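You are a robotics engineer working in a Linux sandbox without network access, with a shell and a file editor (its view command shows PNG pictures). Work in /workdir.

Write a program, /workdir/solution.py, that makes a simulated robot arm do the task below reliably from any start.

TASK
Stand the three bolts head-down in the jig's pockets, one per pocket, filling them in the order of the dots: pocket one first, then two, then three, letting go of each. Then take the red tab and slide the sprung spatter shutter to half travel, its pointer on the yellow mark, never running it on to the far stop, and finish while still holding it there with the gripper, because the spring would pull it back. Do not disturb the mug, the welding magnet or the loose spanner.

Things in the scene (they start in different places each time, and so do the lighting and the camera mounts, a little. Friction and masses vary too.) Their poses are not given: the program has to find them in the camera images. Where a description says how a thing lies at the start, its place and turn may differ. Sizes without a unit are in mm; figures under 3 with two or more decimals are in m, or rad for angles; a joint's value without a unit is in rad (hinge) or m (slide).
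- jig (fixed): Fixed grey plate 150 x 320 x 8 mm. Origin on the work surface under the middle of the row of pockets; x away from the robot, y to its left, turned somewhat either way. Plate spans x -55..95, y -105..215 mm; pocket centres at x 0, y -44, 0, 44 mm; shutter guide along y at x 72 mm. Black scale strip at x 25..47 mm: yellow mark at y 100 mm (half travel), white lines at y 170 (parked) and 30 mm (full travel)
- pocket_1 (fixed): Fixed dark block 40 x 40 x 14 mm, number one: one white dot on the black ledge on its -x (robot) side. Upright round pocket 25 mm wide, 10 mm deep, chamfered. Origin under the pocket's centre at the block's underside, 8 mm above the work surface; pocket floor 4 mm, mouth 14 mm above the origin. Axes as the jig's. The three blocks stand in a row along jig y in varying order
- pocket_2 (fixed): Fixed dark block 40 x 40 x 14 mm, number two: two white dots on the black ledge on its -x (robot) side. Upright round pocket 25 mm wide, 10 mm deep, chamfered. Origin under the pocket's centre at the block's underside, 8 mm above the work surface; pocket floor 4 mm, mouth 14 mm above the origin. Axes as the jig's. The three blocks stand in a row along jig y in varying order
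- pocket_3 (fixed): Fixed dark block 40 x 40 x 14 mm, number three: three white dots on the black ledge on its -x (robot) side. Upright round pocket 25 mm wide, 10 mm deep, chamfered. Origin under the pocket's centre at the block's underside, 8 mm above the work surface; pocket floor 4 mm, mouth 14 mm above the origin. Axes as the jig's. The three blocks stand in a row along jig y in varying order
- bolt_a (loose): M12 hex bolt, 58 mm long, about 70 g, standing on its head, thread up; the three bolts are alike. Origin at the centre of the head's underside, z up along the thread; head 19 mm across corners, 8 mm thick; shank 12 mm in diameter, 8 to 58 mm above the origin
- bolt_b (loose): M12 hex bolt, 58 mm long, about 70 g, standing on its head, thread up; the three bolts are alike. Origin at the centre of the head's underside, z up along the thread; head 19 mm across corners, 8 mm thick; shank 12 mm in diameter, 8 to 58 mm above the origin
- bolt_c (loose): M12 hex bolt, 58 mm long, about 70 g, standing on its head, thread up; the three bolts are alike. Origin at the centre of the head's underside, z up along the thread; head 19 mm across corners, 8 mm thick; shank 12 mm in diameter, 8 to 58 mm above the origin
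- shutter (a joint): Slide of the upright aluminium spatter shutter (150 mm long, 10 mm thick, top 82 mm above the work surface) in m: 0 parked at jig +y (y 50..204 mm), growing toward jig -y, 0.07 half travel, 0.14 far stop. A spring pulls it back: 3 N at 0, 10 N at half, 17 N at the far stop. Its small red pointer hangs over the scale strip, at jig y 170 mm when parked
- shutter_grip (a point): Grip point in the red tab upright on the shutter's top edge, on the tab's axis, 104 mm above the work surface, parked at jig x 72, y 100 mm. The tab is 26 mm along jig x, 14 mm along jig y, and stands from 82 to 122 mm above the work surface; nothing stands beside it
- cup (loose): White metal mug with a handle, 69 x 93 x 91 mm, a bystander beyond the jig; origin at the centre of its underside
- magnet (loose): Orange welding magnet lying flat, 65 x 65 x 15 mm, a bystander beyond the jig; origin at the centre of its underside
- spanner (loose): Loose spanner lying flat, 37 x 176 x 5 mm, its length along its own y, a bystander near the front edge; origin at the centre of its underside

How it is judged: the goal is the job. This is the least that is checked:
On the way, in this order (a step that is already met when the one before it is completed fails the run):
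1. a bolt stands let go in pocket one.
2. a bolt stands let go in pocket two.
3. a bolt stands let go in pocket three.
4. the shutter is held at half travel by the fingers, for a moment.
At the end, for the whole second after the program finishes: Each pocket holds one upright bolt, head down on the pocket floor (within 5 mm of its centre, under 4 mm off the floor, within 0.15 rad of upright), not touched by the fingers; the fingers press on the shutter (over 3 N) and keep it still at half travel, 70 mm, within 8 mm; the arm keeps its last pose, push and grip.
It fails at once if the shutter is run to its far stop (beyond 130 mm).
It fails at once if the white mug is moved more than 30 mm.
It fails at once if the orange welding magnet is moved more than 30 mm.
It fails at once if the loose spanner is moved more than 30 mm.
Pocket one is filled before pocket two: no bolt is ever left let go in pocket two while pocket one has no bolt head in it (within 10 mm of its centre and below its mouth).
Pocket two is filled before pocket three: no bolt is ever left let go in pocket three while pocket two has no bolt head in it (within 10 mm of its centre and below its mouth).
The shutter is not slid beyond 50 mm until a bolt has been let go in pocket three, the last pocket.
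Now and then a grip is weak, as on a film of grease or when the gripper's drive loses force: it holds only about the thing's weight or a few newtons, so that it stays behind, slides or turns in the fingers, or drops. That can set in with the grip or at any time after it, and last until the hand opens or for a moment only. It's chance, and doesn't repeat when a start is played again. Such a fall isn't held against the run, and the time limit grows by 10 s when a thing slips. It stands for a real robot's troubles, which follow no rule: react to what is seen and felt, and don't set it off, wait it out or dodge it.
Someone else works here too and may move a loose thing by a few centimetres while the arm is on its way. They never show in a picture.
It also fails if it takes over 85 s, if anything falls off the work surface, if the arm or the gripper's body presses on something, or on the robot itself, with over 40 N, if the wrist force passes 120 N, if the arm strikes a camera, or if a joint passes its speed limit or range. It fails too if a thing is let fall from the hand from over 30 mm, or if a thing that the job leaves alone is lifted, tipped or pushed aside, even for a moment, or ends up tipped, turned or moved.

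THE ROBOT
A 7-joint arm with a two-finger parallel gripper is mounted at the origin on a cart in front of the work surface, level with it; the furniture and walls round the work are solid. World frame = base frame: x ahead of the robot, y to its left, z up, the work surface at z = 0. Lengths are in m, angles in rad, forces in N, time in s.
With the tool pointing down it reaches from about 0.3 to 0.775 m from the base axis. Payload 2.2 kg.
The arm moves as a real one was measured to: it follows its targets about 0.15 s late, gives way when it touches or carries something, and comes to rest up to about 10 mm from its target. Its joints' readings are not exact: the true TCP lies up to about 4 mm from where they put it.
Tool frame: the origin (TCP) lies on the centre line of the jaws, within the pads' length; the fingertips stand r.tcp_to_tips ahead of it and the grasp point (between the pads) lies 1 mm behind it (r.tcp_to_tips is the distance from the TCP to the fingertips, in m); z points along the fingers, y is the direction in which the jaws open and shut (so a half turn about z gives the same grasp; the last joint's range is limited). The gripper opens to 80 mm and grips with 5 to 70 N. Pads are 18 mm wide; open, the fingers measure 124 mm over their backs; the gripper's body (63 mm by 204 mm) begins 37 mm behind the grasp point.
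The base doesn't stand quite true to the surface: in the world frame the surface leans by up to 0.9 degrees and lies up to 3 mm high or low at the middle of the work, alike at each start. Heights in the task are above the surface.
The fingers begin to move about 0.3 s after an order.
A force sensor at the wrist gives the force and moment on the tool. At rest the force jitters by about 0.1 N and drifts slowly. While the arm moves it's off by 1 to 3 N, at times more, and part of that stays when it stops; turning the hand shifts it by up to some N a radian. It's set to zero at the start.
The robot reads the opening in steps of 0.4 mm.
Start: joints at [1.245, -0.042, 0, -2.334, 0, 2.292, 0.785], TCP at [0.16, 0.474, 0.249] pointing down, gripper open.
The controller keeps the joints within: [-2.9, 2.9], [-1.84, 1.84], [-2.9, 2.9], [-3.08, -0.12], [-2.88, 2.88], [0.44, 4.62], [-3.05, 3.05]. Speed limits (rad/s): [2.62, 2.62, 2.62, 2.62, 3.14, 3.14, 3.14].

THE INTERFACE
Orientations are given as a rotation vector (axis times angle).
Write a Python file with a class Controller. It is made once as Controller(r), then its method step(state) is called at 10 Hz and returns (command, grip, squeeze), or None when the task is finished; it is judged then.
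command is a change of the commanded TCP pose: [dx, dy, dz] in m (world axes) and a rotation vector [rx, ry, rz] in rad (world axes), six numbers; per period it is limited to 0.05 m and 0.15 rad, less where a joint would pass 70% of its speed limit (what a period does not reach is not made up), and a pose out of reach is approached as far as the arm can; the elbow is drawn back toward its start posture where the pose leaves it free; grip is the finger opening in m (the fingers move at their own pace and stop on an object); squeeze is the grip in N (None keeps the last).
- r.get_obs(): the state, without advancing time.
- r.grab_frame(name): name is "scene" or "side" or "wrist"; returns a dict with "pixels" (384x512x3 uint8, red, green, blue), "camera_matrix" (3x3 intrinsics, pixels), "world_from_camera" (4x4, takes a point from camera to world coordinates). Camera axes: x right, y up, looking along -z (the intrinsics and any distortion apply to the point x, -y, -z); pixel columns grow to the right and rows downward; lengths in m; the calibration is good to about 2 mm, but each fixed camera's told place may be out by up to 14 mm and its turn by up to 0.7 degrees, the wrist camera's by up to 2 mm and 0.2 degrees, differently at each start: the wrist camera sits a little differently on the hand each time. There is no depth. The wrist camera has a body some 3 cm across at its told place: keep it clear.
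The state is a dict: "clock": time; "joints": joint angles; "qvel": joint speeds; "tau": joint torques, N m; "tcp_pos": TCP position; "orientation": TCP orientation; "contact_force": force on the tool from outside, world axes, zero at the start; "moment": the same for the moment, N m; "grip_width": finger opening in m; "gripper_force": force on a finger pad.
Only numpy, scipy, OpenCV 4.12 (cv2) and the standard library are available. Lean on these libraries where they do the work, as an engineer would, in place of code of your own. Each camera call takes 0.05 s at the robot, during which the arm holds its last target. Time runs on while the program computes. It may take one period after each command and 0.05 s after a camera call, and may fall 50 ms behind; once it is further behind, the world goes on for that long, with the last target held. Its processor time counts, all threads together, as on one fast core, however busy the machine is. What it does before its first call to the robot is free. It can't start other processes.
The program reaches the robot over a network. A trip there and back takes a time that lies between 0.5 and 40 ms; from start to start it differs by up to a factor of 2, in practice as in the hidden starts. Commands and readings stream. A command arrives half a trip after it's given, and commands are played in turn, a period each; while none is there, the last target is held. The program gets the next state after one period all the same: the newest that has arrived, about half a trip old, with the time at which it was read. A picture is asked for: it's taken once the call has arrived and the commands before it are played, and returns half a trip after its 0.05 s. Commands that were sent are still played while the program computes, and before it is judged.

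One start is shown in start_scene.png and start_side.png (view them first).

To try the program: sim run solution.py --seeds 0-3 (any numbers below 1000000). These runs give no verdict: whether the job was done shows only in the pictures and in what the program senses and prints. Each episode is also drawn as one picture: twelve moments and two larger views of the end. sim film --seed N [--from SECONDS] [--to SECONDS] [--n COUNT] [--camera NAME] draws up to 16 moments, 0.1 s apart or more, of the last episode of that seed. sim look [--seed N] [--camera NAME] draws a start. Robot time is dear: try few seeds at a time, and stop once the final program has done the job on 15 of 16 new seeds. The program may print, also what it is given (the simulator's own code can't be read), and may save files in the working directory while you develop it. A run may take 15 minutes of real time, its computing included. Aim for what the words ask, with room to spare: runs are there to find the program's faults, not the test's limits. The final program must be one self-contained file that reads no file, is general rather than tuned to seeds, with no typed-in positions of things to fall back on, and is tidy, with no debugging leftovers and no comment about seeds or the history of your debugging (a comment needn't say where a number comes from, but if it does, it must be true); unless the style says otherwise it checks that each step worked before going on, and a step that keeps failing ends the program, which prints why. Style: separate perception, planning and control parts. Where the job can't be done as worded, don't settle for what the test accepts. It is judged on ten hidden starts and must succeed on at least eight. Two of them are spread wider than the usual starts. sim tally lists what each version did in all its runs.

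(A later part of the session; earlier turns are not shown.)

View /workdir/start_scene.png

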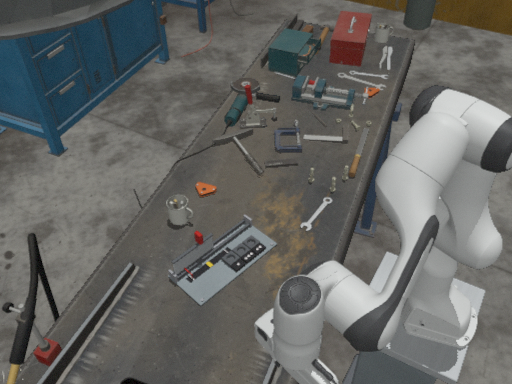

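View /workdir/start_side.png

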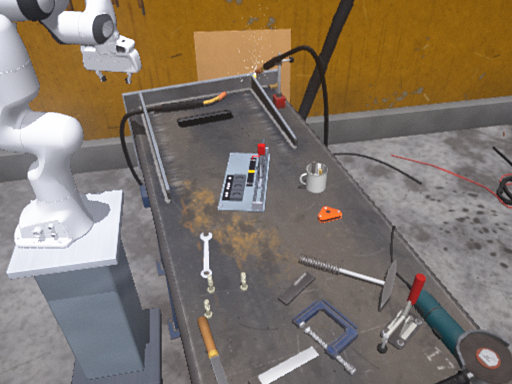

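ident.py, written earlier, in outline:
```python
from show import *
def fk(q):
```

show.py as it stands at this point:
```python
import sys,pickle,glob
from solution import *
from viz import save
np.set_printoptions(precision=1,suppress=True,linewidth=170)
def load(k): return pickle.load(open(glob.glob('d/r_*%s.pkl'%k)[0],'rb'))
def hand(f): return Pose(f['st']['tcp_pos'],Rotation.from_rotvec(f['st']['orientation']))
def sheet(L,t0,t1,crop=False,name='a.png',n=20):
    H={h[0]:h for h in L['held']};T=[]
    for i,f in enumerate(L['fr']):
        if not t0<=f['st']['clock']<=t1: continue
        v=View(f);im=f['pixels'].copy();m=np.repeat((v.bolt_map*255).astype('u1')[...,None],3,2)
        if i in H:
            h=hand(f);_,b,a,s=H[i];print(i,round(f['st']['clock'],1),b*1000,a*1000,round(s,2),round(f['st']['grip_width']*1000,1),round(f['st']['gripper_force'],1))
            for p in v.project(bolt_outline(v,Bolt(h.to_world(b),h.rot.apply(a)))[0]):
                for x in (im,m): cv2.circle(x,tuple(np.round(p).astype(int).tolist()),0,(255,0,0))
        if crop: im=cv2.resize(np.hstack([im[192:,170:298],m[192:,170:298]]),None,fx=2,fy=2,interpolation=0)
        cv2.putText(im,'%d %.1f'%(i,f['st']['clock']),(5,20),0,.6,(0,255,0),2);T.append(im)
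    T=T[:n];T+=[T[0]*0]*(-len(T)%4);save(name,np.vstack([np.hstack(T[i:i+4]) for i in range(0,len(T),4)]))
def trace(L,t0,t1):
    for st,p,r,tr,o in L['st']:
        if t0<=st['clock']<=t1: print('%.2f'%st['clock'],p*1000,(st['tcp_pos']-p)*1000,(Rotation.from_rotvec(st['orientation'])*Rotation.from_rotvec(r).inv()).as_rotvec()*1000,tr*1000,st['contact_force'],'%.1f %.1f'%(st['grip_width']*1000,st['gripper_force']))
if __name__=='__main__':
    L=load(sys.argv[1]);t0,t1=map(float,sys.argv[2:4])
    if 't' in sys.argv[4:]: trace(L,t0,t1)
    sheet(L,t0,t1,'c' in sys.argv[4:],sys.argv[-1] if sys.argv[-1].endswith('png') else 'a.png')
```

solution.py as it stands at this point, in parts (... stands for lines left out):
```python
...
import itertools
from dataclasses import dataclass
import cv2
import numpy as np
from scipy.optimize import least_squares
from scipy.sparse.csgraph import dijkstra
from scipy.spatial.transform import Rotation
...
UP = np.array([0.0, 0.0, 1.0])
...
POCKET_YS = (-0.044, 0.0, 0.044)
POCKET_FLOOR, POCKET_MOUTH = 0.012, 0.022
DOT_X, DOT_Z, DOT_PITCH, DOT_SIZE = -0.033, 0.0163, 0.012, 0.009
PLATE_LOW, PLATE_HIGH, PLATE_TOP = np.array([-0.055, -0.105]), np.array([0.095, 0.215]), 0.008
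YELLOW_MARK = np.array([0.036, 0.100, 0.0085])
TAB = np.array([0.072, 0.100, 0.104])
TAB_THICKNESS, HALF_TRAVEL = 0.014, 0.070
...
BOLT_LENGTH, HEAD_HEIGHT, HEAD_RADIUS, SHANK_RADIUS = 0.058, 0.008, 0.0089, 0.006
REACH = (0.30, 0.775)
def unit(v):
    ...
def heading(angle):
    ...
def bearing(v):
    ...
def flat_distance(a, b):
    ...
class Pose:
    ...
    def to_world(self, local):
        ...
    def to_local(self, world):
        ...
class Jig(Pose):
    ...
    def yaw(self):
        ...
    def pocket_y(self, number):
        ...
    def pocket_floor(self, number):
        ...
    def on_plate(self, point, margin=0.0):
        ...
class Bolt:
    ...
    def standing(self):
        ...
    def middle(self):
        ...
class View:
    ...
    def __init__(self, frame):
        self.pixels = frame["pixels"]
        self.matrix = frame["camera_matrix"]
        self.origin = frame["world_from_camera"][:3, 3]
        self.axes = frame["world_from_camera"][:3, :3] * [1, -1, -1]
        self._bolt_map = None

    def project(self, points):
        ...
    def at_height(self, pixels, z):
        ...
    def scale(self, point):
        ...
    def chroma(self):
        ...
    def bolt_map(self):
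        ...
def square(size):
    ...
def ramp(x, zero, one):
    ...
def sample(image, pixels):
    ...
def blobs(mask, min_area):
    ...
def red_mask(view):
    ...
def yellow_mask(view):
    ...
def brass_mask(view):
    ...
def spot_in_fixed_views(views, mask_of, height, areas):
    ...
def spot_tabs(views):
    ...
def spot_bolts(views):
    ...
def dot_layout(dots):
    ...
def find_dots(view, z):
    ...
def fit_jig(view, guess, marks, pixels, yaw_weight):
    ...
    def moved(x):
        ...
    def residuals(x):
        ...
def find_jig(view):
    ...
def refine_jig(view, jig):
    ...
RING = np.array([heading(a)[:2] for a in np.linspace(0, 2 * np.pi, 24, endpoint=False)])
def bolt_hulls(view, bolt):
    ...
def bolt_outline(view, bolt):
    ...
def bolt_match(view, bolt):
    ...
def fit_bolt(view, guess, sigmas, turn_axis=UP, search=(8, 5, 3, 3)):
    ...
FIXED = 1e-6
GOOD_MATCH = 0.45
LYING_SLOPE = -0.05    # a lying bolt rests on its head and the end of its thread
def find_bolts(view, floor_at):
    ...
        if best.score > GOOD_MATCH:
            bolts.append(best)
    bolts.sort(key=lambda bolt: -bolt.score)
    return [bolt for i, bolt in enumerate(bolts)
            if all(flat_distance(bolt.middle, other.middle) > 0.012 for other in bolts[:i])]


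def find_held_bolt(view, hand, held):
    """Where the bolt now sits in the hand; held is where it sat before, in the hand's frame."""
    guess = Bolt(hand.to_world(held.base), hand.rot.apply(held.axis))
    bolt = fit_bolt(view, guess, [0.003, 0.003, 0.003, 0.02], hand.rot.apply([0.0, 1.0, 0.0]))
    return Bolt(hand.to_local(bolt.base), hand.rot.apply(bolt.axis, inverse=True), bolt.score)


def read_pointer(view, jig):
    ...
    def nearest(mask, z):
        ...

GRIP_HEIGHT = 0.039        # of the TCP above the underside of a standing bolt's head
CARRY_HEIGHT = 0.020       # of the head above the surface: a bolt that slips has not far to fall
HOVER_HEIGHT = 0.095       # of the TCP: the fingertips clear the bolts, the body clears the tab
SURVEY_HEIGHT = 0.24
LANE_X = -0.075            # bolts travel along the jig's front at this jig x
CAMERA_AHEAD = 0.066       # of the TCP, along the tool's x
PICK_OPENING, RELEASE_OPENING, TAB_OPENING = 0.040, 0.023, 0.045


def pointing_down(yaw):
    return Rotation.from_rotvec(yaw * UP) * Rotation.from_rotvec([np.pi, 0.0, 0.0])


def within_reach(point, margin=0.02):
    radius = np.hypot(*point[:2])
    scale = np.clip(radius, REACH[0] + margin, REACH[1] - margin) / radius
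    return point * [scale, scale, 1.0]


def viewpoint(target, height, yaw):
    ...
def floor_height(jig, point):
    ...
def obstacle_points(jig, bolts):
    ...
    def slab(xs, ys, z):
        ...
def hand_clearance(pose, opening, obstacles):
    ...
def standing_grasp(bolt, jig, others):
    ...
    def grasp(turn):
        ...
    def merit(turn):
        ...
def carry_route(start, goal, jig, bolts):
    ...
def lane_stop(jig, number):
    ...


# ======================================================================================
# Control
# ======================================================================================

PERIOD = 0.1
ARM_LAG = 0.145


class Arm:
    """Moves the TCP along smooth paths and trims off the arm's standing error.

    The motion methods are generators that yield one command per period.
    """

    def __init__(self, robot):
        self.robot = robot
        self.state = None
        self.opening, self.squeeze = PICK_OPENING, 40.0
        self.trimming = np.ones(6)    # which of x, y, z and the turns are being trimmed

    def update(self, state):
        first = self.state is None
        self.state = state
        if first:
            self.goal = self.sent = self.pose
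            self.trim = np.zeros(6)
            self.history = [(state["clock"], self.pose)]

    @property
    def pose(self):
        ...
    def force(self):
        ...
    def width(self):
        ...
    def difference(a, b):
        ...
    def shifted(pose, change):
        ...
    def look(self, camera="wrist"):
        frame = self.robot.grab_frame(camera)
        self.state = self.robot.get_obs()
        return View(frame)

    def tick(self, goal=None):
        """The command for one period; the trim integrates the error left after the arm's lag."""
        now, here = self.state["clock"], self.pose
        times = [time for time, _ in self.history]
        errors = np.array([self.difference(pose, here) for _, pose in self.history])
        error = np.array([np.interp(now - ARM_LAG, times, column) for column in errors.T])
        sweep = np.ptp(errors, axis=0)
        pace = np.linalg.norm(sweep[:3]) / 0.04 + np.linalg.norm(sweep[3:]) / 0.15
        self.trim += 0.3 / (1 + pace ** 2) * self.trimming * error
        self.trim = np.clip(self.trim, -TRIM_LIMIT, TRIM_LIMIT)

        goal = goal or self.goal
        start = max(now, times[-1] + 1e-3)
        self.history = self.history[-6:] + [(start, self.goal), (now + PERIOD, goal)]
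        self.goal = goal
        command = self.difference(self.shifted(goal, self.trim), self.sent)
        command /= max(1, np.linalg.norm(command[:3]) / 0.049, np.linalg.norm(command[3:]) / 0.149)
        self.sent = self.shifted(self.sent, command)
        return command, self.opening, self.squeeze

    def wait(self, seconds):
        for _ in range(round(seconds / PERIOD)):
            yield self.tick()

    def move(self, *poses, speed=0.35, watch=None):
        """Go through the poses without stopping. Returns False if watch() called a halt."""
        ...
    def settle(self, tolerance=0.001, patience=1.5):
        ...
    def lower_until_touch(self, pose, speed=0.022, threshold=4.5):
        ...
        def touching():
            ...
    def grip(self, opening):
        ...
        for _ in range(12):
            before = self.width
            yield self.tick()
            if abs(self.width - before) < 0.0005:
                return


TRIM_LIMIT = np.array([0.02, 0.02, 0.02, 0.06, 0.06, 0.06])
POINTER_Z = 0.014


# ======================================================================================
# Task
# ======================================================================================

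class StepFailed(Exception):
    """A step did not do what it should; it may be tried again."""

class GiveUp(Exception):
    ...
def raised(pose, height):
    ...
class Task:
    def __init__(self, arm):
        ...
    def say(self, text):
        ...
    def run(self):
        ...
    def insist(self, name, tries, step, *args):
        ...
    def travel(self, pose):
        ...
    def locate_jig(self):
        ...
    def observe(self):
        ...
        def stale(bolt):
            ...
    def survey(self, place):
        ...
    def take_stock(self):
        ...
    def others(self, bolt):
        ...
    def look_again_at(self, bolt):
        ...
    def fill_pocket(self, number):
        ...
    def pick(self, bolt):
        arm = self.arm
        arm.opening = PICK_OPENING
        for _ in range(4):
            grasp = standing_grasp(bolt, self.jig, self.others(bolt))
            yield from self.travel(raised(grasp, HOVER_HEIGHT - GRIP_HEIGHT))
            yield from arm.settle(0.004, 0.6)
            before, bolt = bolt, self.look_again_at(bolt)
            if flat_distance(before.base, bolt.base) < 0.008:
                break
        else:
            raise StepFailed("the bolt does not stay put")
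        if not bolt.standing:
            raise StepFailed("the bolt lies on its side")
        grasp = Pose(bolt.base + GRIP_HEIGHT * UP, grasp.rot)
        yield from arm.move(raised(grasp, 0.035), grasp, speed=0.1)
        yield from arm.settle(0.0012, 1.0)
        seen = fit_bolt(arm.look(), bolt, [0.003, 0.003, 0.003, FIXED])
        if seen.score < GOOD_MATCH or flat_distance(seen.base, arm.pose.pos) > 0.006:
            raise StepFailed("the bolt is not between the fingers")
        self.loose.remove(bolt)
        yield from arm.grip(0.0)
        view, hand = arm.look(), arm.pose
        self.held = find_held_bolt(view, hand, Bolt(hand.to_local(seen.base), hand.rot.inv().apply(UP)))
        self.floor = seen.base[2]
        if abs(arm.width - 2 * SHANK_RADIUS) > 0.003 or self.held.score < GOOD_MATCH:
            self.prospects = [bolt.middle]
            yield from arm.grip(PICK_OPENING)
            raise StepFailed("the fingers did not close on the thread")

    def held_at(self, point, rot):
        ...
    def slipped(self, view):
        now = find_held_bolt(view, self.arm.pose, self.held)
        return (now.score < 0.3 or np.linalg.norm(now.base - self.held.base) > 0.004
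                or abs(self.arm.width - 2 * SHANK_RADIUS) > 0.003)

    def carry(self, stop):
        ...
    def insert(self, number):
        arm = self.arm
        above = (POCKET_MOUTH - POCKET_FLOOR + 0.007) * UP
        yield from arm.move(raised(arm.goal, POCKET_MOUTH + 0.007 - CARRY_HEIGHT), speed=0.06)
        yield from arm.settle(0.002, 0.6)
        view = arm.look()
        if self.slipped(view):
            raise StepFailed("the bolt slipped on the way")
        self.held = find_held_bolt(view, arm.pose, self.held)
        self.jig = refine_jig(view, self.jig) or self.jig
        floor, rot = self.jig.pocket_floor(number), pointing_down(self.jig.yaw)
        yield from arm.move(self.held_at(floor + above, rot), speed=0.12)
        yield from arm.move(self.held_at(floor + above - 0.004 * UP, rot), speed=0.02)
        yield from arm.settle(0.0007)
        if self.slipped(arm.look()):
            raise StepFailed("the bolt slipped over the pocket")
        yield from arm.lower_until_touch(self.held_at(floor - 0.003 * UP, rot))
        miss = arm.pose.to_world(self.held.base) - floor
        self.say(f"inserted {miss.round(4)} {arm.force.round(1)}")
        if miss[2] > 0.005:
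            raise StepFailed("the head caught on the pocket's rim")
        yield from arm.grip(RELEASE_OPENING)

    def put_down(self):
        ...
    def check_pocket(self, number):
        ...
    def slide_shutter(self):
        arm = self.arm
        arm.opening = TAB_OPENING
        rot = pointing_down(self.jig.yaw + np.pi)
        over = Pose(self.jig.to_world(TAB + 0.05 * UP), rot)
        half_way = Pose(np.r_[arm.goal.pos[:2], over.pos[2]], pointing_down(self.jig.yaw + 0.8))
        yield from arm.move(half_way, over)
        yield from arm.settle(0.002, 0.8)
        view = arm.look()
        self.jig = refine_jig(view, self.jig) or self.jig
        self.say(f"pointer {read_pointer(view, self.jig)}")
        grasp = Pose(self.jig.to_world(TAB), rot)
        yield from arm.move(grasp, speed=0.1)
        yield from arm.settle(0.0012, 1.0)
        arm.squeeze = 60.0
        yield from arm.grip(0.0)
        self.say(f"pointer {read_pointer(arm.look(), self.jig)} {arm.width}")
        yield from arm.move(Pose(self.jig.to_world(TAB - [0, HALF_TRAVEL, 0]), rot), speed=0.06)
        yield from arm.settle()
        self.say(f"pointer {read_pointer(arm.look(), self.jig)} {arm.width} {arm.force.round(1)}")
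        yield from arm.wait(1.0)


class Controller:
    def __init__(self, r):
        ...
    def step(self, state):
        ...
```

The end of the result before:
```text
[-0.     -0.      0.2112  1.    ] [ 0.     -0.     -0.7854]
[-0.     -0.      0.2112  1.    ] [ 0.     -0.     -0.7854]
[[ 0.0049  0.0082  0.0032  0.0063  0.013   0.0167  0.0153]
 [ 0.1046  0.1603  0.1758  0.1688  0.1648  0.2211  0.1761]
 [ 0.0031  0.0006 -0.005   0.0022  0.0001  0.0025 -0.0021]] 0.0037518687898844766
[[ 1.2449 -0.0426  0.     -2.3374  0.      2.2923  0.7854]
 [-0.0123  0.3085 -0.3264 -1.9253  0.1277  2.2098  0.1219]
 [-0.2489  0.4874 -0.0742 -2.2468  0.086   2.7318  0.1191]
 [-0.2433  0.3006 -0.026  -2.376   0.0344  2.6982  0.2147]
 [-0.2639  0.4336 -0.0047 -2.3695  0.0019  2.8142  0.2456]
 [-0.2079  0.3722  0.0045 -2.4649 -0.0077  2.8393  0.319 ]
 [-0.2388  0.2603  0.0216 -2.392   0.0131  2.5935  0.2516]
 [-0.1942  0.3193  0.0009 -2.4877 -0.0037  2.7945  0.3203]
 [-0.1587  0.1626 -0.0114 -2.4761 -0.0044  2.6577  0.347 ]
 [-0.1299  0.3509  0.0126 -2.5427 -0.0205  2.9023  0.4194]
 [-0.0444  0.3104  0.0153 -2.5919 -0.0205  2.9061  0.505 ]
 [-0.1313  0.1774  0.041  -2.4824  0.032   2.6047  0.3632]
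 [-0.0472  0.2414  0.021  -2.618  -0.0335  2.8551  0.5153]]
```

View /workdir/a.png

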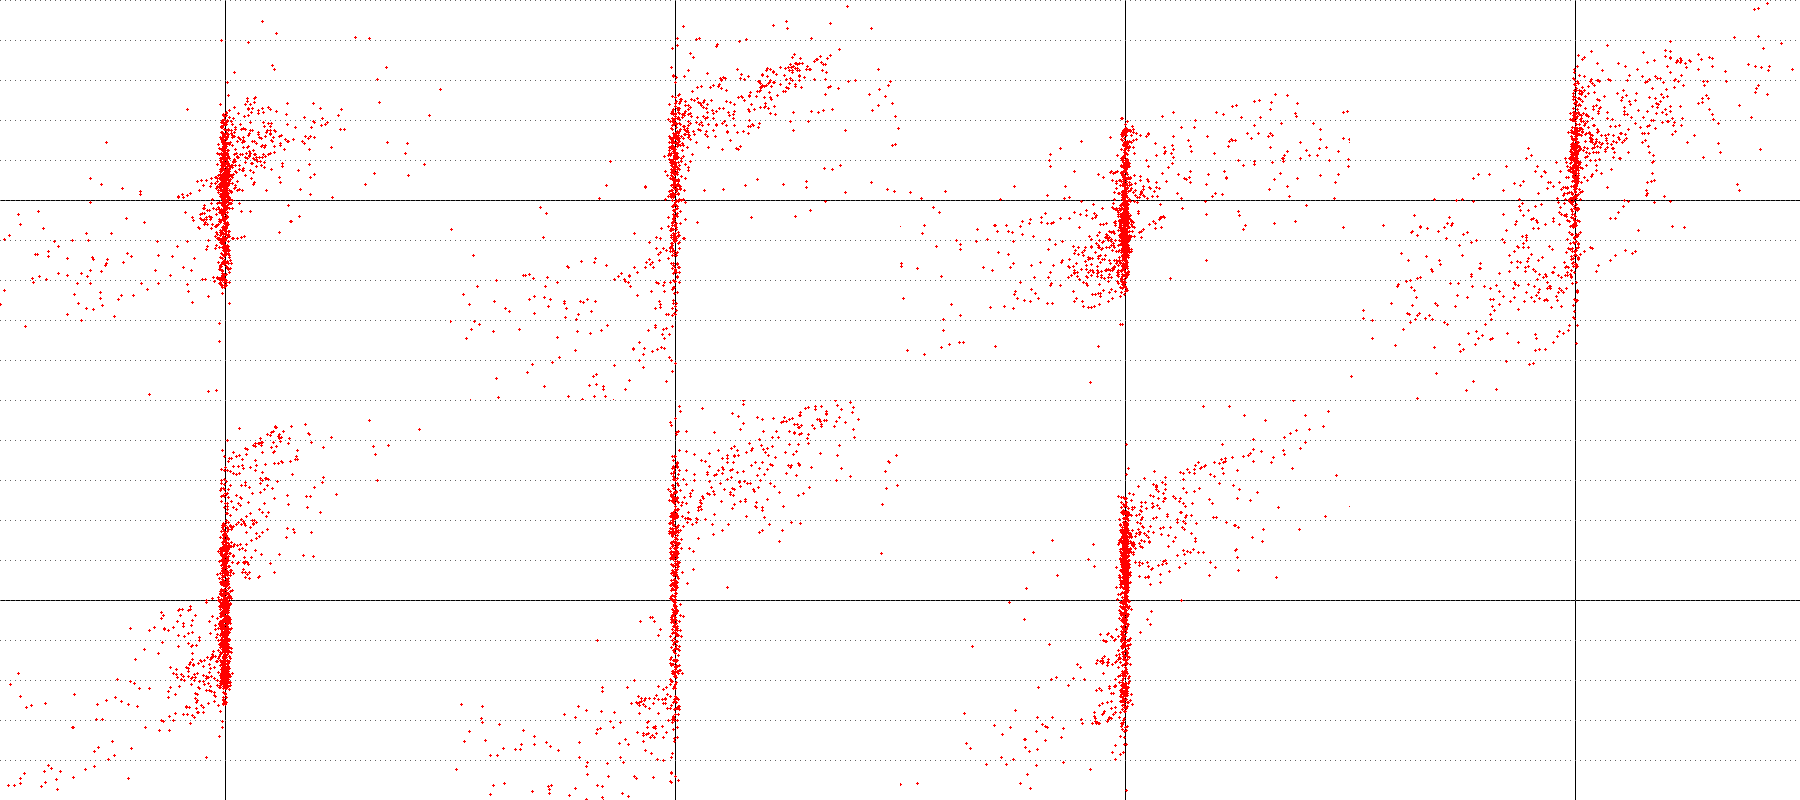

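```bash
cd /workdir; cat > id2.py <<'E'
from ident import *
S=load(sys.argv[1])['st'];t0,t1=map(float,sys.argv[2:4]);R=[]
for a,b in zip(S,S[1:]):
    st=b[0]
    sent=Arm.shifted(Pose(a[1],Rotation.from_rotvec(a[2])),a[3]);e=Arm.difference(sent,Pose(st['tcp_pos'],Rotation.from_rotvec(st['orientation'])))
    e=np.linalg.pinv(jac(st['joints'],st['tcp_pos']))@e
    if t0<st['clock']<t1: print('%.2f'%st['clock'],*['| q%d %7.1f e %6.1f v %5.0f'%(j+1,st['joints'][j]*1000,e[j]*1000,st['qvel'][j]*1000) for j in (1,3,5,6)])
E
python3 id2.py 6569 50 60.2
```

```text
50.06 | q2   308.7 e   55.8 v   510 | q4 -2279.7 e   13.7 v     1 | q6  2575.0 e   71.9 v   527 | q7  1153.0 e   31.8 v    43
50.16 | q2   348.7 e   22.1 v   287 | q4 -2278.4 e   15.0 v    33 | q6  2616.3 e   35.2 v   290 | q7  1156.0 e   28.1 v    21
50.26 | q2   366.2 e    3.8 v    72 | q4 -2273.9 e   11.1 v    52 | q6  2633.7 e   17.4 v    72 | q7  1156.8 e   25.4 v     1
50.36 | q2   367.6 e    0.1 v    -6 | q4 -2269.0 e    6.6 v    51 | q6  2635.2 e   14.3 v     1 | q7  1156.8 e   23.4 v    -0
50.52 | q2   367.6 e   -1.0 v    -0 | q4 -2263.5 e   -0.4 v     5 | q6  2635.2 e   13.8 v    -1 | q7  1156.8 e   20.5 v    -0
50.62 | q2   367.6 e    2.8 v    -0 | q4 -2263.4 e   -2.4 v    -3 | q6  2635.2 e   17.8 v    -3 | q7  1156.8 e   18.6 v    -3
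50.72 | q2   367.6 e   14.0 v     1 | q4 -2263.4 e   -3.5 v    -2 | q6  2635.2 e   28.5 v    -2 | q7  1156.8 e   16.8 v    -2
50.82 | q2   368.2 e   31.6 v    22 | q4 -2265.6 e   -1.6 v   -37 | q6  2635.2 e   45.3 v     0 | q7  1156.8 e   15.3 v    -1
50.92 | q2   374.6 e   48.3 v   115 | q4 -2269.2 e    3.7 v   -36 | q6  2638.2 e   63.0 v    92 | q7  1156.8 e   14.7 v    -3
51.02 | q2   391.1 e   57.7 v   214 | q4 -2271.5 e   10.3 v    -6 | q6  2653.2 e   70.6 v   195 | q7  1156.8 e   14.4 v    -3
51.12 | q2   415.5 e   58.4 v   261 | q4 -2271.5 e   16.6 v    -1 | q6  2676.6 e   67.5 v   262 | q7  1156.8 e   13.8 v     1
51.22 | q2   441.4 e   51.6 v   250 | q4 -2271.4 e   23.0 v     7 | q6  2703.5 e   54.9 v   260 | q7  1156.8 e   12.6 v    -2
51.32 | q2   464.3 e   39.2 v   203 | q4 -2268.6 e   25.6 v    50 | q6  2726.0 e   39.1 v   183 | q7  1156.8 e   10.9 v    -2
51.42 | q2   481.0 e   26.4 v   129 | q4 -2262.2 e   23.4 v    70 | q6  2739.3 e   26.6 v    86 | q7  1156.8 e    8.9 v     0
51.52 | q2   489.8 e   18.4 v    49 | q4 -2255.3 e   19.6 v    63 | q6  2744.1 e   20.3 v    14 | q7  1156.8 e    6.9 v    -1
51.62 | q2   492.1 e   16.1 v     1 | q4 -2250.3 e   16.5 v    33 | q6  2744.2 e   18.2 v     1 | q7  1156.8 e    5.0 v    -3
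51.72 | q2   492.1 e   15.5 v    -1 | q4 -2247.4 e   14.1 v    21 | q6  2744.2 e   16.3 v    -2 | q7  1156.8 e    2.9 v    -0
51.82 | q2   492.1 e   14.9 v    -2 | q4 -2246.4 e   12.6 v     3 | q6  2744.2 e   14.4 v    -3 | q7  1156.8 e    0.9 v     1
51.92 | q2   492.1 e   14.3 v     1 | q4 -2246.3 e   11.8 v     0 | q6  2744.2 e   12.4 v     1 | q7  1156.8 e   -1.2 v    -1
52.02 | q2   492.1 e   13.7 v    -2 | q4 -2246.3 e   11.1 v    -1 | q6  2744.2 e   10.5 v    -1 | q7  1156.8 e   -3.3 v     1
52.12 | q2   492.1 e   13.1 v    -3 | q4 -2246.3 e   10.4 v    -1 | q6  2744.2 e    8.6 v    -1 | q7  1156.8 e   -5.4 v    -2
52.22 | q2   492.1 e   12.5 v    -1 | q4 -2246.3 e    9.7 v    -0 | q6  2744.2 e    6.6 v    -3 | q7  1156.8 e   -7.4 v    -0
52.32 | q2   492.1 e   11.9 v     0 | q4 -2246.3 e    8.9 v    -0 | q6  2744.2 e    4.7 v     0 | q7  1156.8 e   -9.4 v    -2
52.42 | q2   492.4 e   11.1 v     0 | q4 -2246.3 e    8.2 v     4 | q6  2744.3 e    2.8 v     1 | q7  1156.8 e  -11.5 v     2
52.58 | q2   492.9 e    9.8 v     2 | q4 -2246.3 e    7.5 v    -2 | q6  2744.2 e    0.8 v    -1 | q7  1156.8 e  -13.4 v    -1
52.67 | q2   493.1 e    8.7 v     3 | q4 -2246.3 e    6.7 v    -0 | q6  2744.2 e   -1.1 v    -1 | q7  1156.2 e  -14.9 v   -11
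52.77 | q2   493.2 e    7.7 v     2 | q4 -2246.4 e    6.1 v     2 | q6  2744.2 e   -3.0 v    -0 | q7  1154.9 e  -15.7 v   -14
52.88 | q2   493.2 e    6.8 v     2 | q4 -2246.7 e    5.6 v    -6 | q6  2744.2 e   -4.9 v    -2 | q7  1153.4 e  -16.0 v   -15
52.98 | q2   493.2 e    5.8 v    -2 | q4 -2247.2 e    5.5 v    -6 | q6  2744.2 e   -6.8 v     0 | q7  1152.1 e  -16.0 v    -9
53.08 | q2   493.2 e    4.9 v     1 | q4 -2247.7 e    5.6 v    -4 | q6  2744.2 e   -8.8 v     1 | q7  1150.6 e  -15.8 v   -19
53.17 | q2   493.2 e    3.9 v     0 | q4 -2247.9 e    5.4 v     2 | q6  2744.2 e  -10.7 v    -0 | q7  1148.8 e  -15.2 v   -18
53.27 | q2   493.2 e    2.9 v     3 | q4 -2247.9 e    5.1 v     1 | q6  2744.2 e  -12.6 v     3 | q7  1147.1 e  -14.5 v   -15
53.43 | q2   493.2 e   -2.3 v     1 | q4 -2247.9 e    3.8 v    -0 | q6  2744.2 e  -17.6 v     3 | q7  1145.2 e  -13.7 v    -5
53.53 | q2   493.2 e  -16.1 v     1 | q4 -2247.9 e    0.2 v     3 | q6  2744.2 e  -29.0 v    -1 | q7  1144.7 e  -13.9 v    -6
53.63 | q2   493.0 e  -34.6 v    -7 | q4 -2247.9 e   -4.6 v    -1 | q6  2744.3 e  -44.1 v     0 | q7  1144.0 e  -14.4 v    -4
53.73 | q2   488.5 e  -46.6 v   -87 | q4 -2247.9 e   -8.6 v     1 | q6  2741.0 e  -54.5 v   -78 | q7  1143.4 e  -14.9 v    -4
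53.83 | q2   475.6 e  -43.7 v  -164 | q4 -2247.9 e  -10.6 v     0 | q6  2728.6 e  -51.4 v  -164 | q7  1142.9 e  -15.3 v    -6
53.93 | q2   459.3 e  -33.5 v  -153 | q4 -2247.9 e  -12.3 v    -3 | q6  2711.4 e  -40.0 v  -170 | q7  1142.3 e  -15.7 v    -6
54.10 | q2   442.5 e  -22.6 v   -43 | q4 -2250.0 e  -13.0 v   -29 | q6  2692.5 e  -25.1 v   -44 | q7  1141.5 e   -8.7 v    -3
54.20 | q2   440.3 e  -26.9 v    -9 | q4 -2252.5 e  -14.4 v   -22 | q6  2690.5 e  -25.8 v    -6 | q7  1141.5 e  -10.2 v     2
54.30 | q2   438.8 e  -37.3 v   -28 | q4 -2254.3 e  -16.9 v   -14 | q6  2689.8 e  -32.2 v   -13 | q7  1141.5 e  -11.6 v    -1
54.40 | q2   433.7 e  -39.4 v   -77 | q4 -2255.9 e  -18.0 v   -15 | q6  2686.5 e  -32.5 v   -51 | q7  1141.5 e  -11.6 v    -1
54.50 | q2   424.4 e  -32.5 v  -104 | q4 -2258.0 e  -17.4 v   -28 | q6  2680.2 e  -26.5 v   -64 | q7  1141.5 e  -11.4 v    -1
54.60 | q2   415.1 e  -25.5 v   -74 | q4 -2261.5 e  -15.3 v   -38 | q6  2675.3 e  -21.9 v   -32 | q7  1141.5 e  -11.4 v     2
54.70 | q2   409.7 e  -20.4 v   -33 | q4 -2265.4 e  -12.0 v   -34 | q6  2673.8 e  -19.9 v    -3 | q7  1141.5 e  -11.5 v    -2
54.86 | q2   408.2 e  -15.6 v    -1 | q4 -2268.5 e   -5.0 v    -7 | q6  2673.8 e  -20.2 v     1 | q7  1141.5 e  -12.5 v     0
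54.96 | q2   408.2 e   -7.3 v     1 | q4 -2268.7 e    8.6 v    -1 | q6  2673.8 e  -24.5 v     1 | q7  1141.5 e  -15.0 v     0
55.06 | q2   408.1 e    7.9 v     2 | q4 -2268.4 e   34.2 v    15 | q6  2673.8 e  -34.5 v    -1 | q7  1141.5 e  -19.7 v    -1
55.16 | q2   408.1 e   29.4 v     0 | q4 -2262.8 e   65.9 v   103 | q6  2673.3 e  -49.2 v   -31 | q7  1141.0 e  -26.5 v   -17
55.26 | q2   409.5 e   53.6 v    46 | q4 -2246.2 e   92.6 v   233 | q6  2664.3 e  -58.5 v  -134 | q7  1137.5 e  -31.9 v   -52
55.36 | q2   419.5 e   71.5 v   159 | q4 -2216.1 e  108.1 v   357 | q6  2648.0 e  -61.4 v  -179 | q7  1131.4 e  -34.9 v   -67
55.46 | q2   440.6 e   78.8 v   261 | q4 -2176.6 e  115.0 v   427 | q6  2630.0 e  -63.3 v  -176 | q7  1124.6 e  -36.8 v   -66
55.56 | q2   469.4 e   76.3 v   308 | q4 -2132.0 e  114.1 v   458 | q6  2612.5 e  -65.1 v  -170 | q7  1117.8 e  -37.8 v   -64
55.66 | q2   500.3 e   65.5 v   303 | q4 -2086.1 e  102.3 v   453 | q6  2595.1 e  -63.2 v  -169 | q7  1111.5 e  -37.3 v   -58
55.76 | q2   528.4 e   49.4 v   253 | q4 -2044.1 e   80.4 v   384 | q6  2578.4 e  -56.0 v  -158 | q7  1105.8 e  -35.0 v   -53
55.86 | q2   549.8 e   33.2 v   175 | q4 -2011.8 e   56.5 v   266 | q6  2564.3 e  -46.3 v  -121 | q7  1101.1 e  -32.2 v   -41
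55.96 | q2   563.1 e   22.0 v    95 | q4 -1991.9 e   39.2 v   137 | q6  2554.5 e  -37.6 v   -77 | q7  1097.6 e  -30.8 v   -29
56.06 | q2   569.5 e   16.8 v    35 | q4 -1982.8 e   29.7 v    48 | q6  2549.0 e  -30.5 v   -37 | q7  1095.3 e  -30.8 v   -22
56.16 | q2   571.5 e   15.0 v    11 | q4 -1980.4 e   24.6 v     5 | q6  2547.1 e  -24.8 v    -6 | q7  1093.3 e  -31.0 v   -17
56.26 | q2   572.1 e   13.7 v     6 | q4 -1980.4 e   21.0 v     4 | q6  2547.0 e  -20.5 v    -2 | q7  1091.4 e  -30.9 v   -19
56.36 | q2   573.0 e   11.3 v    12 | q4 -1980.4 e   17.4 v    -2 | q6  2547.0 e  -16.8 v     1 | q7  1089.6 e  -30.5 v   -19
56.46 | q2   573.7 e    8.8 v     7 | q4 -1980.4 e   13.7 v    -0 | q6  2547.0 e  -13.1 v    -1 | q7  1088.1 e  -30.0 v   -11
56.56 | q2   573.9 e    7.0 v    -2 | q4 -1980.4 e   10.1 v     1 | q6  2547.0 e   -9.0 v     4 | q7  1086.8 e  -29.3 v   -10
56.66 | q2   573.9 e    5.4 v    -1 | q4 -1980.4 e    6.5 v     1 | q6  2547.1 e   -4.9 v    -3 | q7  1086.0 e  -28.7 v    -8
56.76 | q2   573.9 e    3.9 v    -1 | q4 -1980.5 e    3.1 v    -5 | q6  2547.0 e   -0.7 v     0 | q7  1085.5 e  -28.2 v    -6
56.86 | q2   573.9 e    2.3 v    -2 | q4 -1981.3 e    0.3 v   -12 | q6  2547.1 e    3.5 v     1 | q7  1085.2 e  -27.8 v     0
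56.96 | q2   573.9 e    0.7 v    -1 | q4 -1982.4 e   -2.0 v   -10 | q6  2547.0 e    7.7 v     2 | q7  1085.1 e  -27.5 v    -2
57.12 | q2   573.9 e    0.1 v     3 | q4 -1983.7 e   -3.3 v    -5 | q6  2547.0 e   12.7 v    -3 | q7  1085.1 e  -27.1 v     2
57.23 | q2   573.9 e    0.7 v    -2 | q4 -1984.0 e   -5.1 v    -5 | q6  2547.1 e   18.6 v     3 | q7  1085.1 e  -26.8 v     1
57.33 | q2   573.9 e    2.9 v    -0 | q4 -1984.8 e   -6.1 v   -10 | q6  2547.0 e   25.8 v    -2 | q7  1085.1 e  -26.4 v    -1
57.42 | q2   573.9 e    6.2 v    -2 | q4 -1986.2 e   -6.1 v   -20 | q6  2547.1 e   33.9 v     1 | q7  1085.1 e  -26.1 v    -0
57.52 | q2   573.9 e   10.3 v     1 | q4 -1988.2 e   -4.7 v   -28 | q6  2547.8 e   41.8 v    26 | q7  1085.1 e  -25.7 v     2
57.62 | q2   574.4 e   14.4 v    14 | q4 -1991.1 e   -1.7 v   -26 | q6  2553.0 e   45.3 v    66 | q7  1085.1 e  -25.4 v    -2
57.73 | q2   576.6 e   17.4 v    26 | q4 -1992.8 e    1.2 v    -8 | q6  2560.9 e   45.1 v    77 | q7  1085.1 e  -25.2 v    -2
57.83 | q2   580.6 e   18.7 v    52 | q4 -1993.3 e    3.5 v     1 | q6  2568.8 e   43.0 v    83 | q7  1085.1 e  -24.8 v     1
57.92 | q2   586.1 e   18.2 v    56 | q4 -1993.3 e    5.8 v     1 | q6  2577.2 e   38.8 v    82 | q7  1085.1 e  -24.5 v    -2
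58.02 | q2   591.2 e   17.1 v    46 | q4 -1993.3 e    8.2 v    -2 | q6  2584.6 e   33.6 v    65 | q7  1085.1 e  -24.1 v    -3
58.12 | q2   594.9 e   15.9 v    27 | q4 -1993.3 e   10.5 v    -2 | q6  2590.0 e   28.4 v    44 | q7  1085.1 e  -23.7 v    -0
58.23 | q2   596.0 e   16.3 v     7 | q4 -1993.3 e   12.8 v     4 | q6  2592.9 e   24.1 v     8 | q7  1085.1 e  -23.4 v     0
58.33 | q2   596.1 e   17.2 v     2 | q4 -1993.3 e   15.1 v    -1 | q6  2593.1 e   21.5 v    -0 | q7  1085.1 e  -23.0 v    -1
58.42 | q2   596.1 e   18.2 v     1 | q4 -1993.3 e   17.3 v     3 | q6  2593.1 e   19.1 v    -3 | q7  1085.1 e  -22.6 v    -2
58.52 | q2   596.1 e   19.2 v     1 | q4 -1993.2 e   19.6 v     0 | q6  2593.1 e   16.6 v     0 | q7  1085.1 e  -22.2 v     1
58.62 | q2   596.4 e   21.1 v     7 | q4 -1992.7 e   21.6 v     6 | q6  2593.1 e   15.2 v     0 | q7  1085.1 e  -21.8 v     1
58.73 | q2   597.1 e   22.5 v     9 | q4 -1991.5 e   22.8 v    16 | q6  2593.1 e   13.7 v    -1 | q7  1085.1 e  -21.3 v    -1
58.83 | q2   598.1 e   23.6 v     9 | q4 -1990.0 e   23.4 v    13 | q6  2593.1 e   12.2 v    -2 | q7  1085.1 e  -20.9 v     0
58.92 | q2   599.3 e   24.0 v    22 | q4 -1988.5 e   23.5 v    14 | q6  2593.1 e   10.7 v    -2 | q7  1085.1 e  -20.5 v     3
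59.02 | q2   601.8 e   22.8 v    30 | q4 -1986.8 e   23.0 v    17 | q6  2593.1 e    9.1 v     0 | q7  1085.1 e  -20.0 v    -2
59.12 | q2   604.4 e   20.7 v    22 | q4 -1985.1 e   22.1 v    16 | q6  2593.1 e    7.6 v     0 | q7  1085.1 e  -19.6 v     2
59.23 | q2   606.2 e   18.7 v     9 | q4 -1983.8 e   20.9 v     9 | q6  2593.1 e    6.1 v    -1 | q7  1085.1 e  -19.2 v     0
59.33 | q2   606.8 e   15.4 v     0 | q4 -1983.2 e   19.6 v     4 | q6  2593.2 e    3.2 v     1 | q7  1085.1 e  -18.8 v    -1
59.42 | q2   606.8 e    7.1 v    -2 | q4 -1982.6 e   16.8 v    10 | q6  2593.1 e   -3.8 v    -1 | q7  1085.1 e  -18.4 v    -0
59.52 | q2   606.8 e   -8.9 v     2 | q4 -1980.6 e   10.4 v    30 | q6  2593.1 e  -16.6 v     0 | q7  1085.1 e  -18.1 v     1
59.62 | q2   606.6 e  -31.3 v   -13 | q4 -1975.9 e   -0.7 v    53 | q6  2593.1 e  -34.4 v     2 | q7  1085.1 e  -17.9 v    -1
59.73 | q2   601.0 e  -52.1 v  -110 | q4 -1972.4 e  -12.0 v    10 | q6  2592.7 e  -55.2 v   -33 | q7  1085.1 e  -17.9 v     1
59.83 | q2   584.3 e  -60.7 v  -216 | q4 -1972.3 e  -18.7 v    -3 | q6  2580.1 e  -65.0 v  -205 | q7  1085.1 e  -18.0 v     0
59.92 | q2   559.9 e  -55.4 v  -262 | q4 -1972.2 e  -23.0 v     2 | q6  2554.3 e  -58.0 v  -292 | q7  1085.1 e  -18.0 v    -1
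60.02 | q2   534.9 e  -41.7 v  -237 | q4 -1973.6 e  -25.3 v   -34 | q6  2526.2 e  -41.4 v  -255 | q7  1085.1 e  -18.0 v     0
60.12 | q2   515.0 e  -27.6 v  -158 | q4 -1979.6 e  -24.0 v   -78 | q6  2506.3 e  -26.0 v  -142 | q7  1085.1 e  -18.0 v    -2
```

```bash
cd /workdir; cat > id3.py <<'E'
from ident import *
np.set_printoptions(precision=3)
D=[]
for k in sys.argv[1:]:
  S=load(k)['st']
  for a,b,c in zip(S,S[1:],S[2:]):
    st=b[0]
    if st['clock']-a[0]['clock']>.11 or c[0]['clock']-st['clock']>.11 or np.abs(st['qvel']).max()>.3: continue
    sent=Arm.shifted(Pose(a[1],Rotation.from_rotvec(a[2])),a[3]);e=Arm.difference(sent,Pose(st['tcp_pos'],Rotation.from_rotvec(st['orientation'])))
    J=jac(st['joints'],st['tcp_pos']);eq=np.linalg.pinv(J)@e;Jf=jac(st['joints'],fk(st['joints'])[0]@np.array([0,0,.107,1])[:]) if 0 else jac(st['joints'],(fk(st['joints'])[0]@np.array([0,0,.107,1]))[:3])
    D.append((eq,st['qvel'],(c[0]['qvel']-a[0]['qvel'])/.2,Jf))
# joint i: sign(v_i) = a*e_i + b*(Jv'Jv e)_i + c*(Jw'Jw e)_i - damping - inertia
for i in range(7):
    A=[];y=[]
    for e,v,ac,J in D:
        if abs(v[i])<.012: continue
        P=J[:3].T@J[:3];Q=J[3:].T@J[3:]
        A.append([e[i],P[i]@e,Q[i]@e,v[i],P[i]@v,Q[i]@v,ac[i],P[i]@ac,1]);y.append(np.sign(v[i]))
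    A=np.array(A);y=np.array(y);x=np.linalg.lstsq(A,y,rcond=None)[0]
    B=A[:,[0,3,6,8]];x2=np.linalg.lstsq(B,y,rcond=None)[0]
    print(i+1,len(y),x,np.std(y-A@x).round(2),'| plain',x2,np.std(y-B@x2).round(2))
E
python3 id3.py 6569 0252
```

```text
1 218 [ 35.778 124.97    1.139   4.84  -29.04    1.278  -0.059  -2.509   0.134] 0.47 | plain [38.629  2.708 -0.521  0.052] 0.52
2 445 [39.421 33.632 -0.072 -7.396  6.48  -0.099 -0.947  0.054  0.12 ] 0.21 | plain [38.884 -4.659 -0.725  0.107] 0.25
3 233 [27.116 77.195 14.87   9.529 -7.418 -7.718  0.19  -1.513 -0.07 ] 0.48 | plain [31.45   7.038 -0.201 -0.066] 0.53
4 413 [ 30.538 311.331  16.915  -5.906 -24.116  -5.198  -0.971  -0.855  -0.313] 0.48 | plain [17.707  3.769 -0.213  0.037] 0.6
5 164 [   29.746 -2155.289     8.95      1.361   337.707    -2.261    -0.114    27.21     -0.084] 0.46 | plain [32.331  1.656 -0.231 -0.093] 0.48
6 443 [ 30.18  705.98   11.481  -4.111 -71.226  -1.23   -0.268  -4.488  -0.141] 0.09 | plain [29.2   -3.563 -0.49   0.044] 0.24
7 206 [26.606 -0.    30.537 -4.379  0.    -6.119 -0.398  0.     0.229] 0.28 | plain [35.016 -4.602 -0.461  0.241] 0.38
```

```bash
cd /workdir; cat >> id3.py <<'E'
Kq=np.array([40,30,50,25,35,25,10.])
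for kx,kr in ((400,15),(750,15),(600,10),(200,10)):
  print(kx,kr);ims=[]
  for i in range(7):
    A=[];y=[]
    for e,v,ac,J in D:
        if abs(v[i])<.012: continue
        P=J[:3].T@J[:3];Q=J[3:].T@J[3:];K=np.diag(Kq)+kx*P+kr*Q
        A.append([np.sign(v[i]),1,v[i],P[i]@v,Q[i]@v,ac[i],P[i]@ac]);y.append(K[i]@e)
    A=np.array(A);y=np.array(y);x=np.linalg.lstsq(A,y,rcond=None)[0];print(' ',i+1,x,np.std(y-A@x).round(3))
E
python3 id3.py 6569 0252 | tail -32
```

```text
400 15
  1 [ 0.583 -0.138  4.485 55.206  0.507 -0.22   7.079] 0.467
  2 [ 1.349 -0.434  5.949 40.448 -0.089  0.931  5.522] 0.409
  3 [ 0.564 -0.349 -0.448 55.686  4.831  0.693  4.339] 0.545
  4 [ 0.401  0.417  9.411 42.043  2.489  0.758  3.359] 0.308
  5 [ 0.512  0.15   9.722 57.617  3.875  0.236  3.136] 0.377
  6 [0.929 0.094 2.417 8.342 3.721 0.199 0.467] 0.102
  7 [ 0.339 -0.079  2.236 -0.     3.211  0.16   0.   ] 0.107
750 15
  1 [  0.756  -0.322   5.523 104.855  -1.061  -0.212  11.387] 0.696
  2 [ 2.097 -0.712  4.646 91.422 -3.226  1.182 10.428] 0.69
  3 [  0.601  -0.529  -3.303 114.983   2.232   1.458   8.059] 0.751
  4 [ 0.551  0.672 10.776 94.554 -0.362  0.842  7.996] 0.49
  5 [  0.505   0.157   9.741 116.427   3.956   0.254   6.886] 0.38
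  6 [ 0.886  0.16   3.823 84.562  1.127  0.281  7.134] 0.092
  7 [ 0.339 -0.079  2.236 -0.     3.211  0.16   0.   ] 0.107
600 10
  1 [ 0.686 -0.235  5.083 85.075 -1.7   -0.171  9.397] 0.594
  2 [ 1.813 -0.571  4.888 72.395 -2.986  1.089  8.267] 0.569
  3 [ 0.562 -0.445 -1.92  91.56   1.702  1.143  6.451] 0.653
  4 [ 0.48   0.532 10.171 75.796 -0.768  0.812  6.016] 0.416
  5 [ 0.48   0.134  9.632 95.548  2.951  0.246  5.579] 0.362
  6 [ 0.814  0.122  3.592 62.139  1.066  0.233  4.083] 0.076
  7 [ 0.286 -0.069  2.207 -0.     2.222  0.153  0.   ] 0.089
200 10
  1 [ 0.488 -0.026  3.896 28.333  0.091 -0.18   4.473] 0.363
  2 [ 0.958 -0.254  6.377 14.14   0.599  0.803  2.66 ] 0.256
  3 [ 0.52  -0.239  1.342 23.792  4.672  0.269  2.199] 0.464
  4 [ 0.31   0.241  8.611 15.785  2.49   0.717  0.717] 0.233
  5 [ 0.488  0.127  9.61  28.336  2.859  0.226  1.293] 0.358
  6 [  0.863   0.047   1.986 -24.97    4.03    0.14   -3.537] 0.128
  7 [ 0.286 -0.069  2.207 -0.     2.222  0.153  0.   ] 0.089
```

```bash
cd /workdir; python3 - <<'E'
s=open('solution.py').read()
def rep(a,b,n=1):
    global s
    assert s.count(a)>=1,a
    s=s.replace(a,b)
rep('''        self._bolt_map = None

''','''        self.hand = None    # for a wrist picture, the hand's pose when it was taken
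        self._bolt_map = None

''')
rep('''def find_held_bolt(view, hand, held):
    """Where the bolt now sits in the hand; held is where it sat before, in the hand's frame."""
''','''def find_held_bolt(view, held):
    """Where the bolt now sits in the hand; held is where it sat before, in the hand's frame."""
    hand = view.hand
''')
rep('''        return View(frame)
''','''        view = View(frame)
        if camera == "wrist":
            lens = Pose(view.origin, Rotation.from_matrix(view.axes))
            if self.mount is None:    # the first picture is taken at rest
                self.mount = Pose(lens.to_local(self.pose.pos), lens.rot.inv() * self.pose.rot)
            view.hand = Pose(lens.to_world(self.mount.pos), lens.rot * self.mount.rot)
        return view
''')
rep('''        self.state = None
''','''        self.state = None
        self.mount = None             # the hand's pose in the wrist camera's frame
        self.sliding = np.zeros(7)    # which way each joint's friction is loaded, -1..1
''')
rep('''            self.history = [(state["clock"], self.pose)]
''','''            self.history = [(state["clock"], self.pose)]
            self.look()
''')
rep('''        self.trim += 0.3 / (1 + pace ** 2) * self.trimming * error
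        self.trim = np.clip(self.trim, -TRIM_LIMIT, TRIM_LIMIT)

        goal = goal or self.goal
''','''        correction = 0.22 / (1 + pace ** 2) * self.trimming * error
        self.trim = np.clip(self.trim + correction, -TRIM_LIMIT, TRIM_LIMIT)

        goal = goal or self.goal
        lead = self.friction_lead(self.difference(goal, self.goal) + correction)
''')
rep("self.shifted(goal, self.trim), self.sent)","self.shifted(goal, self.trim + lead), self.sent)")
rep('''    def wait(self, seconds)''','''    def friction_lead(self, motion):
        """How far the target must lead the TCP to overcome the joints' friction in this motion."""
        at_tcp = jacobian(self.state["joints"], TCP_LENGTH)
        at_flange = jacobian(self.state["joints"], FLANGE_LENGTH)
        turns = np.linalg.pinv(at_tcp, 0.02) @ motion
        self.sliding = np.clip(self.sliding + turns / 0.002, -1, 1)
        stiffness = np.diag(JOINT_STIFFNESS) + at_flange.T * TOOL_STIFFNESS @ at_flange
        return at_tcp @ np.linalg.solve(stiffness, JOINT_FRICTION * self.sliding)

    def wait(self, seconds)''')
rep('''ARM_LAG = 0.145
''','''ARM_LAG = 0.145
TRIM_LIMIT = np.array([0.025, 0.025, 0.025, 0.2, 0.2, 0.2])
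# An approximate model of how the arm gives way, used only to lead it through its friction.
JOINT_STIFFNESS = np.array([40.0, 30.0, 50.0, 25.0, 35.0, 25.0, 10.0])
TOOL_STIFFNESS = np.array([400.0, 400.0, 400.0, 15.0, 15.0, 15.0])
JOINT_FRICTION = np.array([0.5, 1.1, 0.5, 0.38, 0.42, 0.8, 0.3])
''')
rep('''TRIM_LIMIT = np.array([0.02, 0.02, 0.02, 0.06, 0.06, 0.06])
POINTER_Z = 0.014


''','')
rep('''TAB = np''','''POINTER_Z = 0.014
TAB = np''')
rep('''def pointing_down(yaw)''','''def joint_frames(joints):
    """The frame of each joint, as 4 x 4 matrices."""
    frame, frames = np.eye(4), []
    for (a, d, twist), angle in zip(LINKS, joints):
        ct, st, c, s = np.cos(twist), np.sin(twist), np.cos(angle), np.sin(angle)
        frame = frame @ [[c, -s, 0, a], [s * ct, c * ct, -st, -d * st],
                         [s * st, c * st, ct, d * ct], [0, 0, 0, 1]]
        frames.append(frame)
    return np.array(frames)


def jacobian(joints, length):
    """The Jacobian of the point on the tool's axis that lies this far beyond the last joint."""
    frames = joint_frames(joints)
    axes, origins = frames[:, :3, 2], frames[:, :3, 3]
    return np.vstack([np.cross(axes, origins[-1] + length * axes[-1] - origins).T, axes.T])


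def pointing_down(yaw)''')
rep('''0.040, 0.023, 0.045
''','''0.040, 0.023, 0.045

# The arm's links as modified Denavit-Hartenberg rows: a, d, twist.
LINKS = ((0, 0.333, 0), (0, 0, -np.pi / 2), (0, 0.316, np.pi / 2), (0.0825, 0, np.pi / 2),
         (-0.0825, 0.384, -np.pi / 2), (0, 0, np.pi / 2), (0.088, 0, np.pi / 2))
FLANGE_LENGTH, TCP_LENGTH = 0.107, 0.2112
''')
rep('''        view, hand = arm.look(), arm.pose
        self.held = find_held_bolt(view, hand, Bolt(hand.to_local(seen.base), hand.rot.inv().apply(UP)))''','''        view = arm.look()
        self.held = find_held_bolt(view, Bolt(view.hand.to_local(seen.base), view.hand.rot.inv().apply(UP)))''')
rep("find_held_bolt(view, self.arm.pose, self.held)","find_held_bolt(view, self.held)")
rep("find_held_bolt(view, arm.pose, self.held)","find_held_bolt(view, self.held)")
rep("arm.width - 2 * SHANK_RADIUS","arm.width - 0.0105")
open('solution.py','w').write(s)
h=open('hook.txt').read().replace("view, hand, held","view, held").replace("st=self.state, name","st=self.state, hand=v.hand and (v.hand.pos, v.hand.rot.as_rotvec()), name")
open('hook.txt','w').write(h)
h=open('show.py').read().replace("Pose(f['st']['tcp_pos'],Rotation.from_rotvec(f['st']['orientation']))","Pose(f['hand'][0],Rotation.from_rotvec(f['hand'][1]))").replace("170:298","212:340")
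open('show.py','w').write(h)
E
cat solution.py hook.txt > dev.py; time sim run dev.py --seeds 2-3
```

```text
seed 2: ran (54.85 s)
  peaks (forces smoothed over 0.04 s; joint_speed as a share of its limit): {'wrist_N': 12.52, 'joint_speed': 0.48}; upsets: ['bolt_a was moved 19 mm at 4.8 s']
  printed:
      2.7 s  jig at [ 0.503 -0.069  0.002], dots (2, 1, 3)
     15.2 s  inserted [ 0.0007  0.0002 -0.0018] [-0.9 -0.1  0.1]
     16.9 s  check [ 0.0005  0.0002 -0.0006] 0.94
     29.0 s  inserted [ 0.0006 -0.0004 -0.0023] [-0.8 -0.4 -0.5]
     30.7 s  check [ 0.0006 -0.0006 -0.0006] 0.86
     42.6 s  inserted [ 0.0008  0.0009 -0.0017] [-0.7 -0.6 -0.1]
     44.3 s  check [ 0.0006  0.0008 -0.0003] 0.86
     47.5 s  pointer -0.004400229359977997
     50.2 s  pointer -0.005624809415448795 0.013608
     52.5 s  pointer 0.06370917394705404 0.013608 [-1.7 11.8 -0. ]
     53.5 s  done: three bolts seated, shutter held at half travel
    d/r_1799222156006438144.pkl
seed 3: ran (66.48 s)
  peaks (forces smoothed over 0.04 s; joint_speed as a share of its limit): {'wrist_N': 24.78, 'joint_speed': 0.4}; upsets: ['bolt_a was moved 25 mm at 3.3 s']
  printed:
      2.2 s  jig at [0.417 0.105 0.002], dots (1, 2, 3)
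     14.8 s  inserted [ 0.0007  0.0003 -0.002 ] [-0.2 -0.1 -1. ]
     16.4 s  check [ 0.0006  0.     -0.0013] 0.94
     25.3 s  filling pocket 2: the bolt stayed behind
     37.9 s  inserted [ 0.0008 -0.0001 -0.0017] [-0.  -0.3  0.2]
     39.6 s  check [ 0.0005 -0.0002 -0.001 ] 0.95
     53.1 s  inserted [ 0.0009 -0.0001 -0.001 ] [-0.  -0.7  0.9]
     54.7 s  check [0.0007 0.0004 0.0002] 0.95
     58.4 s  pointer -0.0034747756276660713
     61.0 s  pointer -0.004244706030810369 0.013608
     64.2 s  pointer 0.06519561034080938 0.013608 [-14.4   9.8  13.1]
     65.2 s  done: three bolts seated, shutter held at half travel
    d/r_1799222163028302187.pkl
seed 2 drawn, picture: /workdir/pics/film_12_2.png
seed 3 drawn, picture: /workdir/pics/film_12_3.png
2 run

real	1m1.277s
user	0m0.029s
sys	0m0.008s
```

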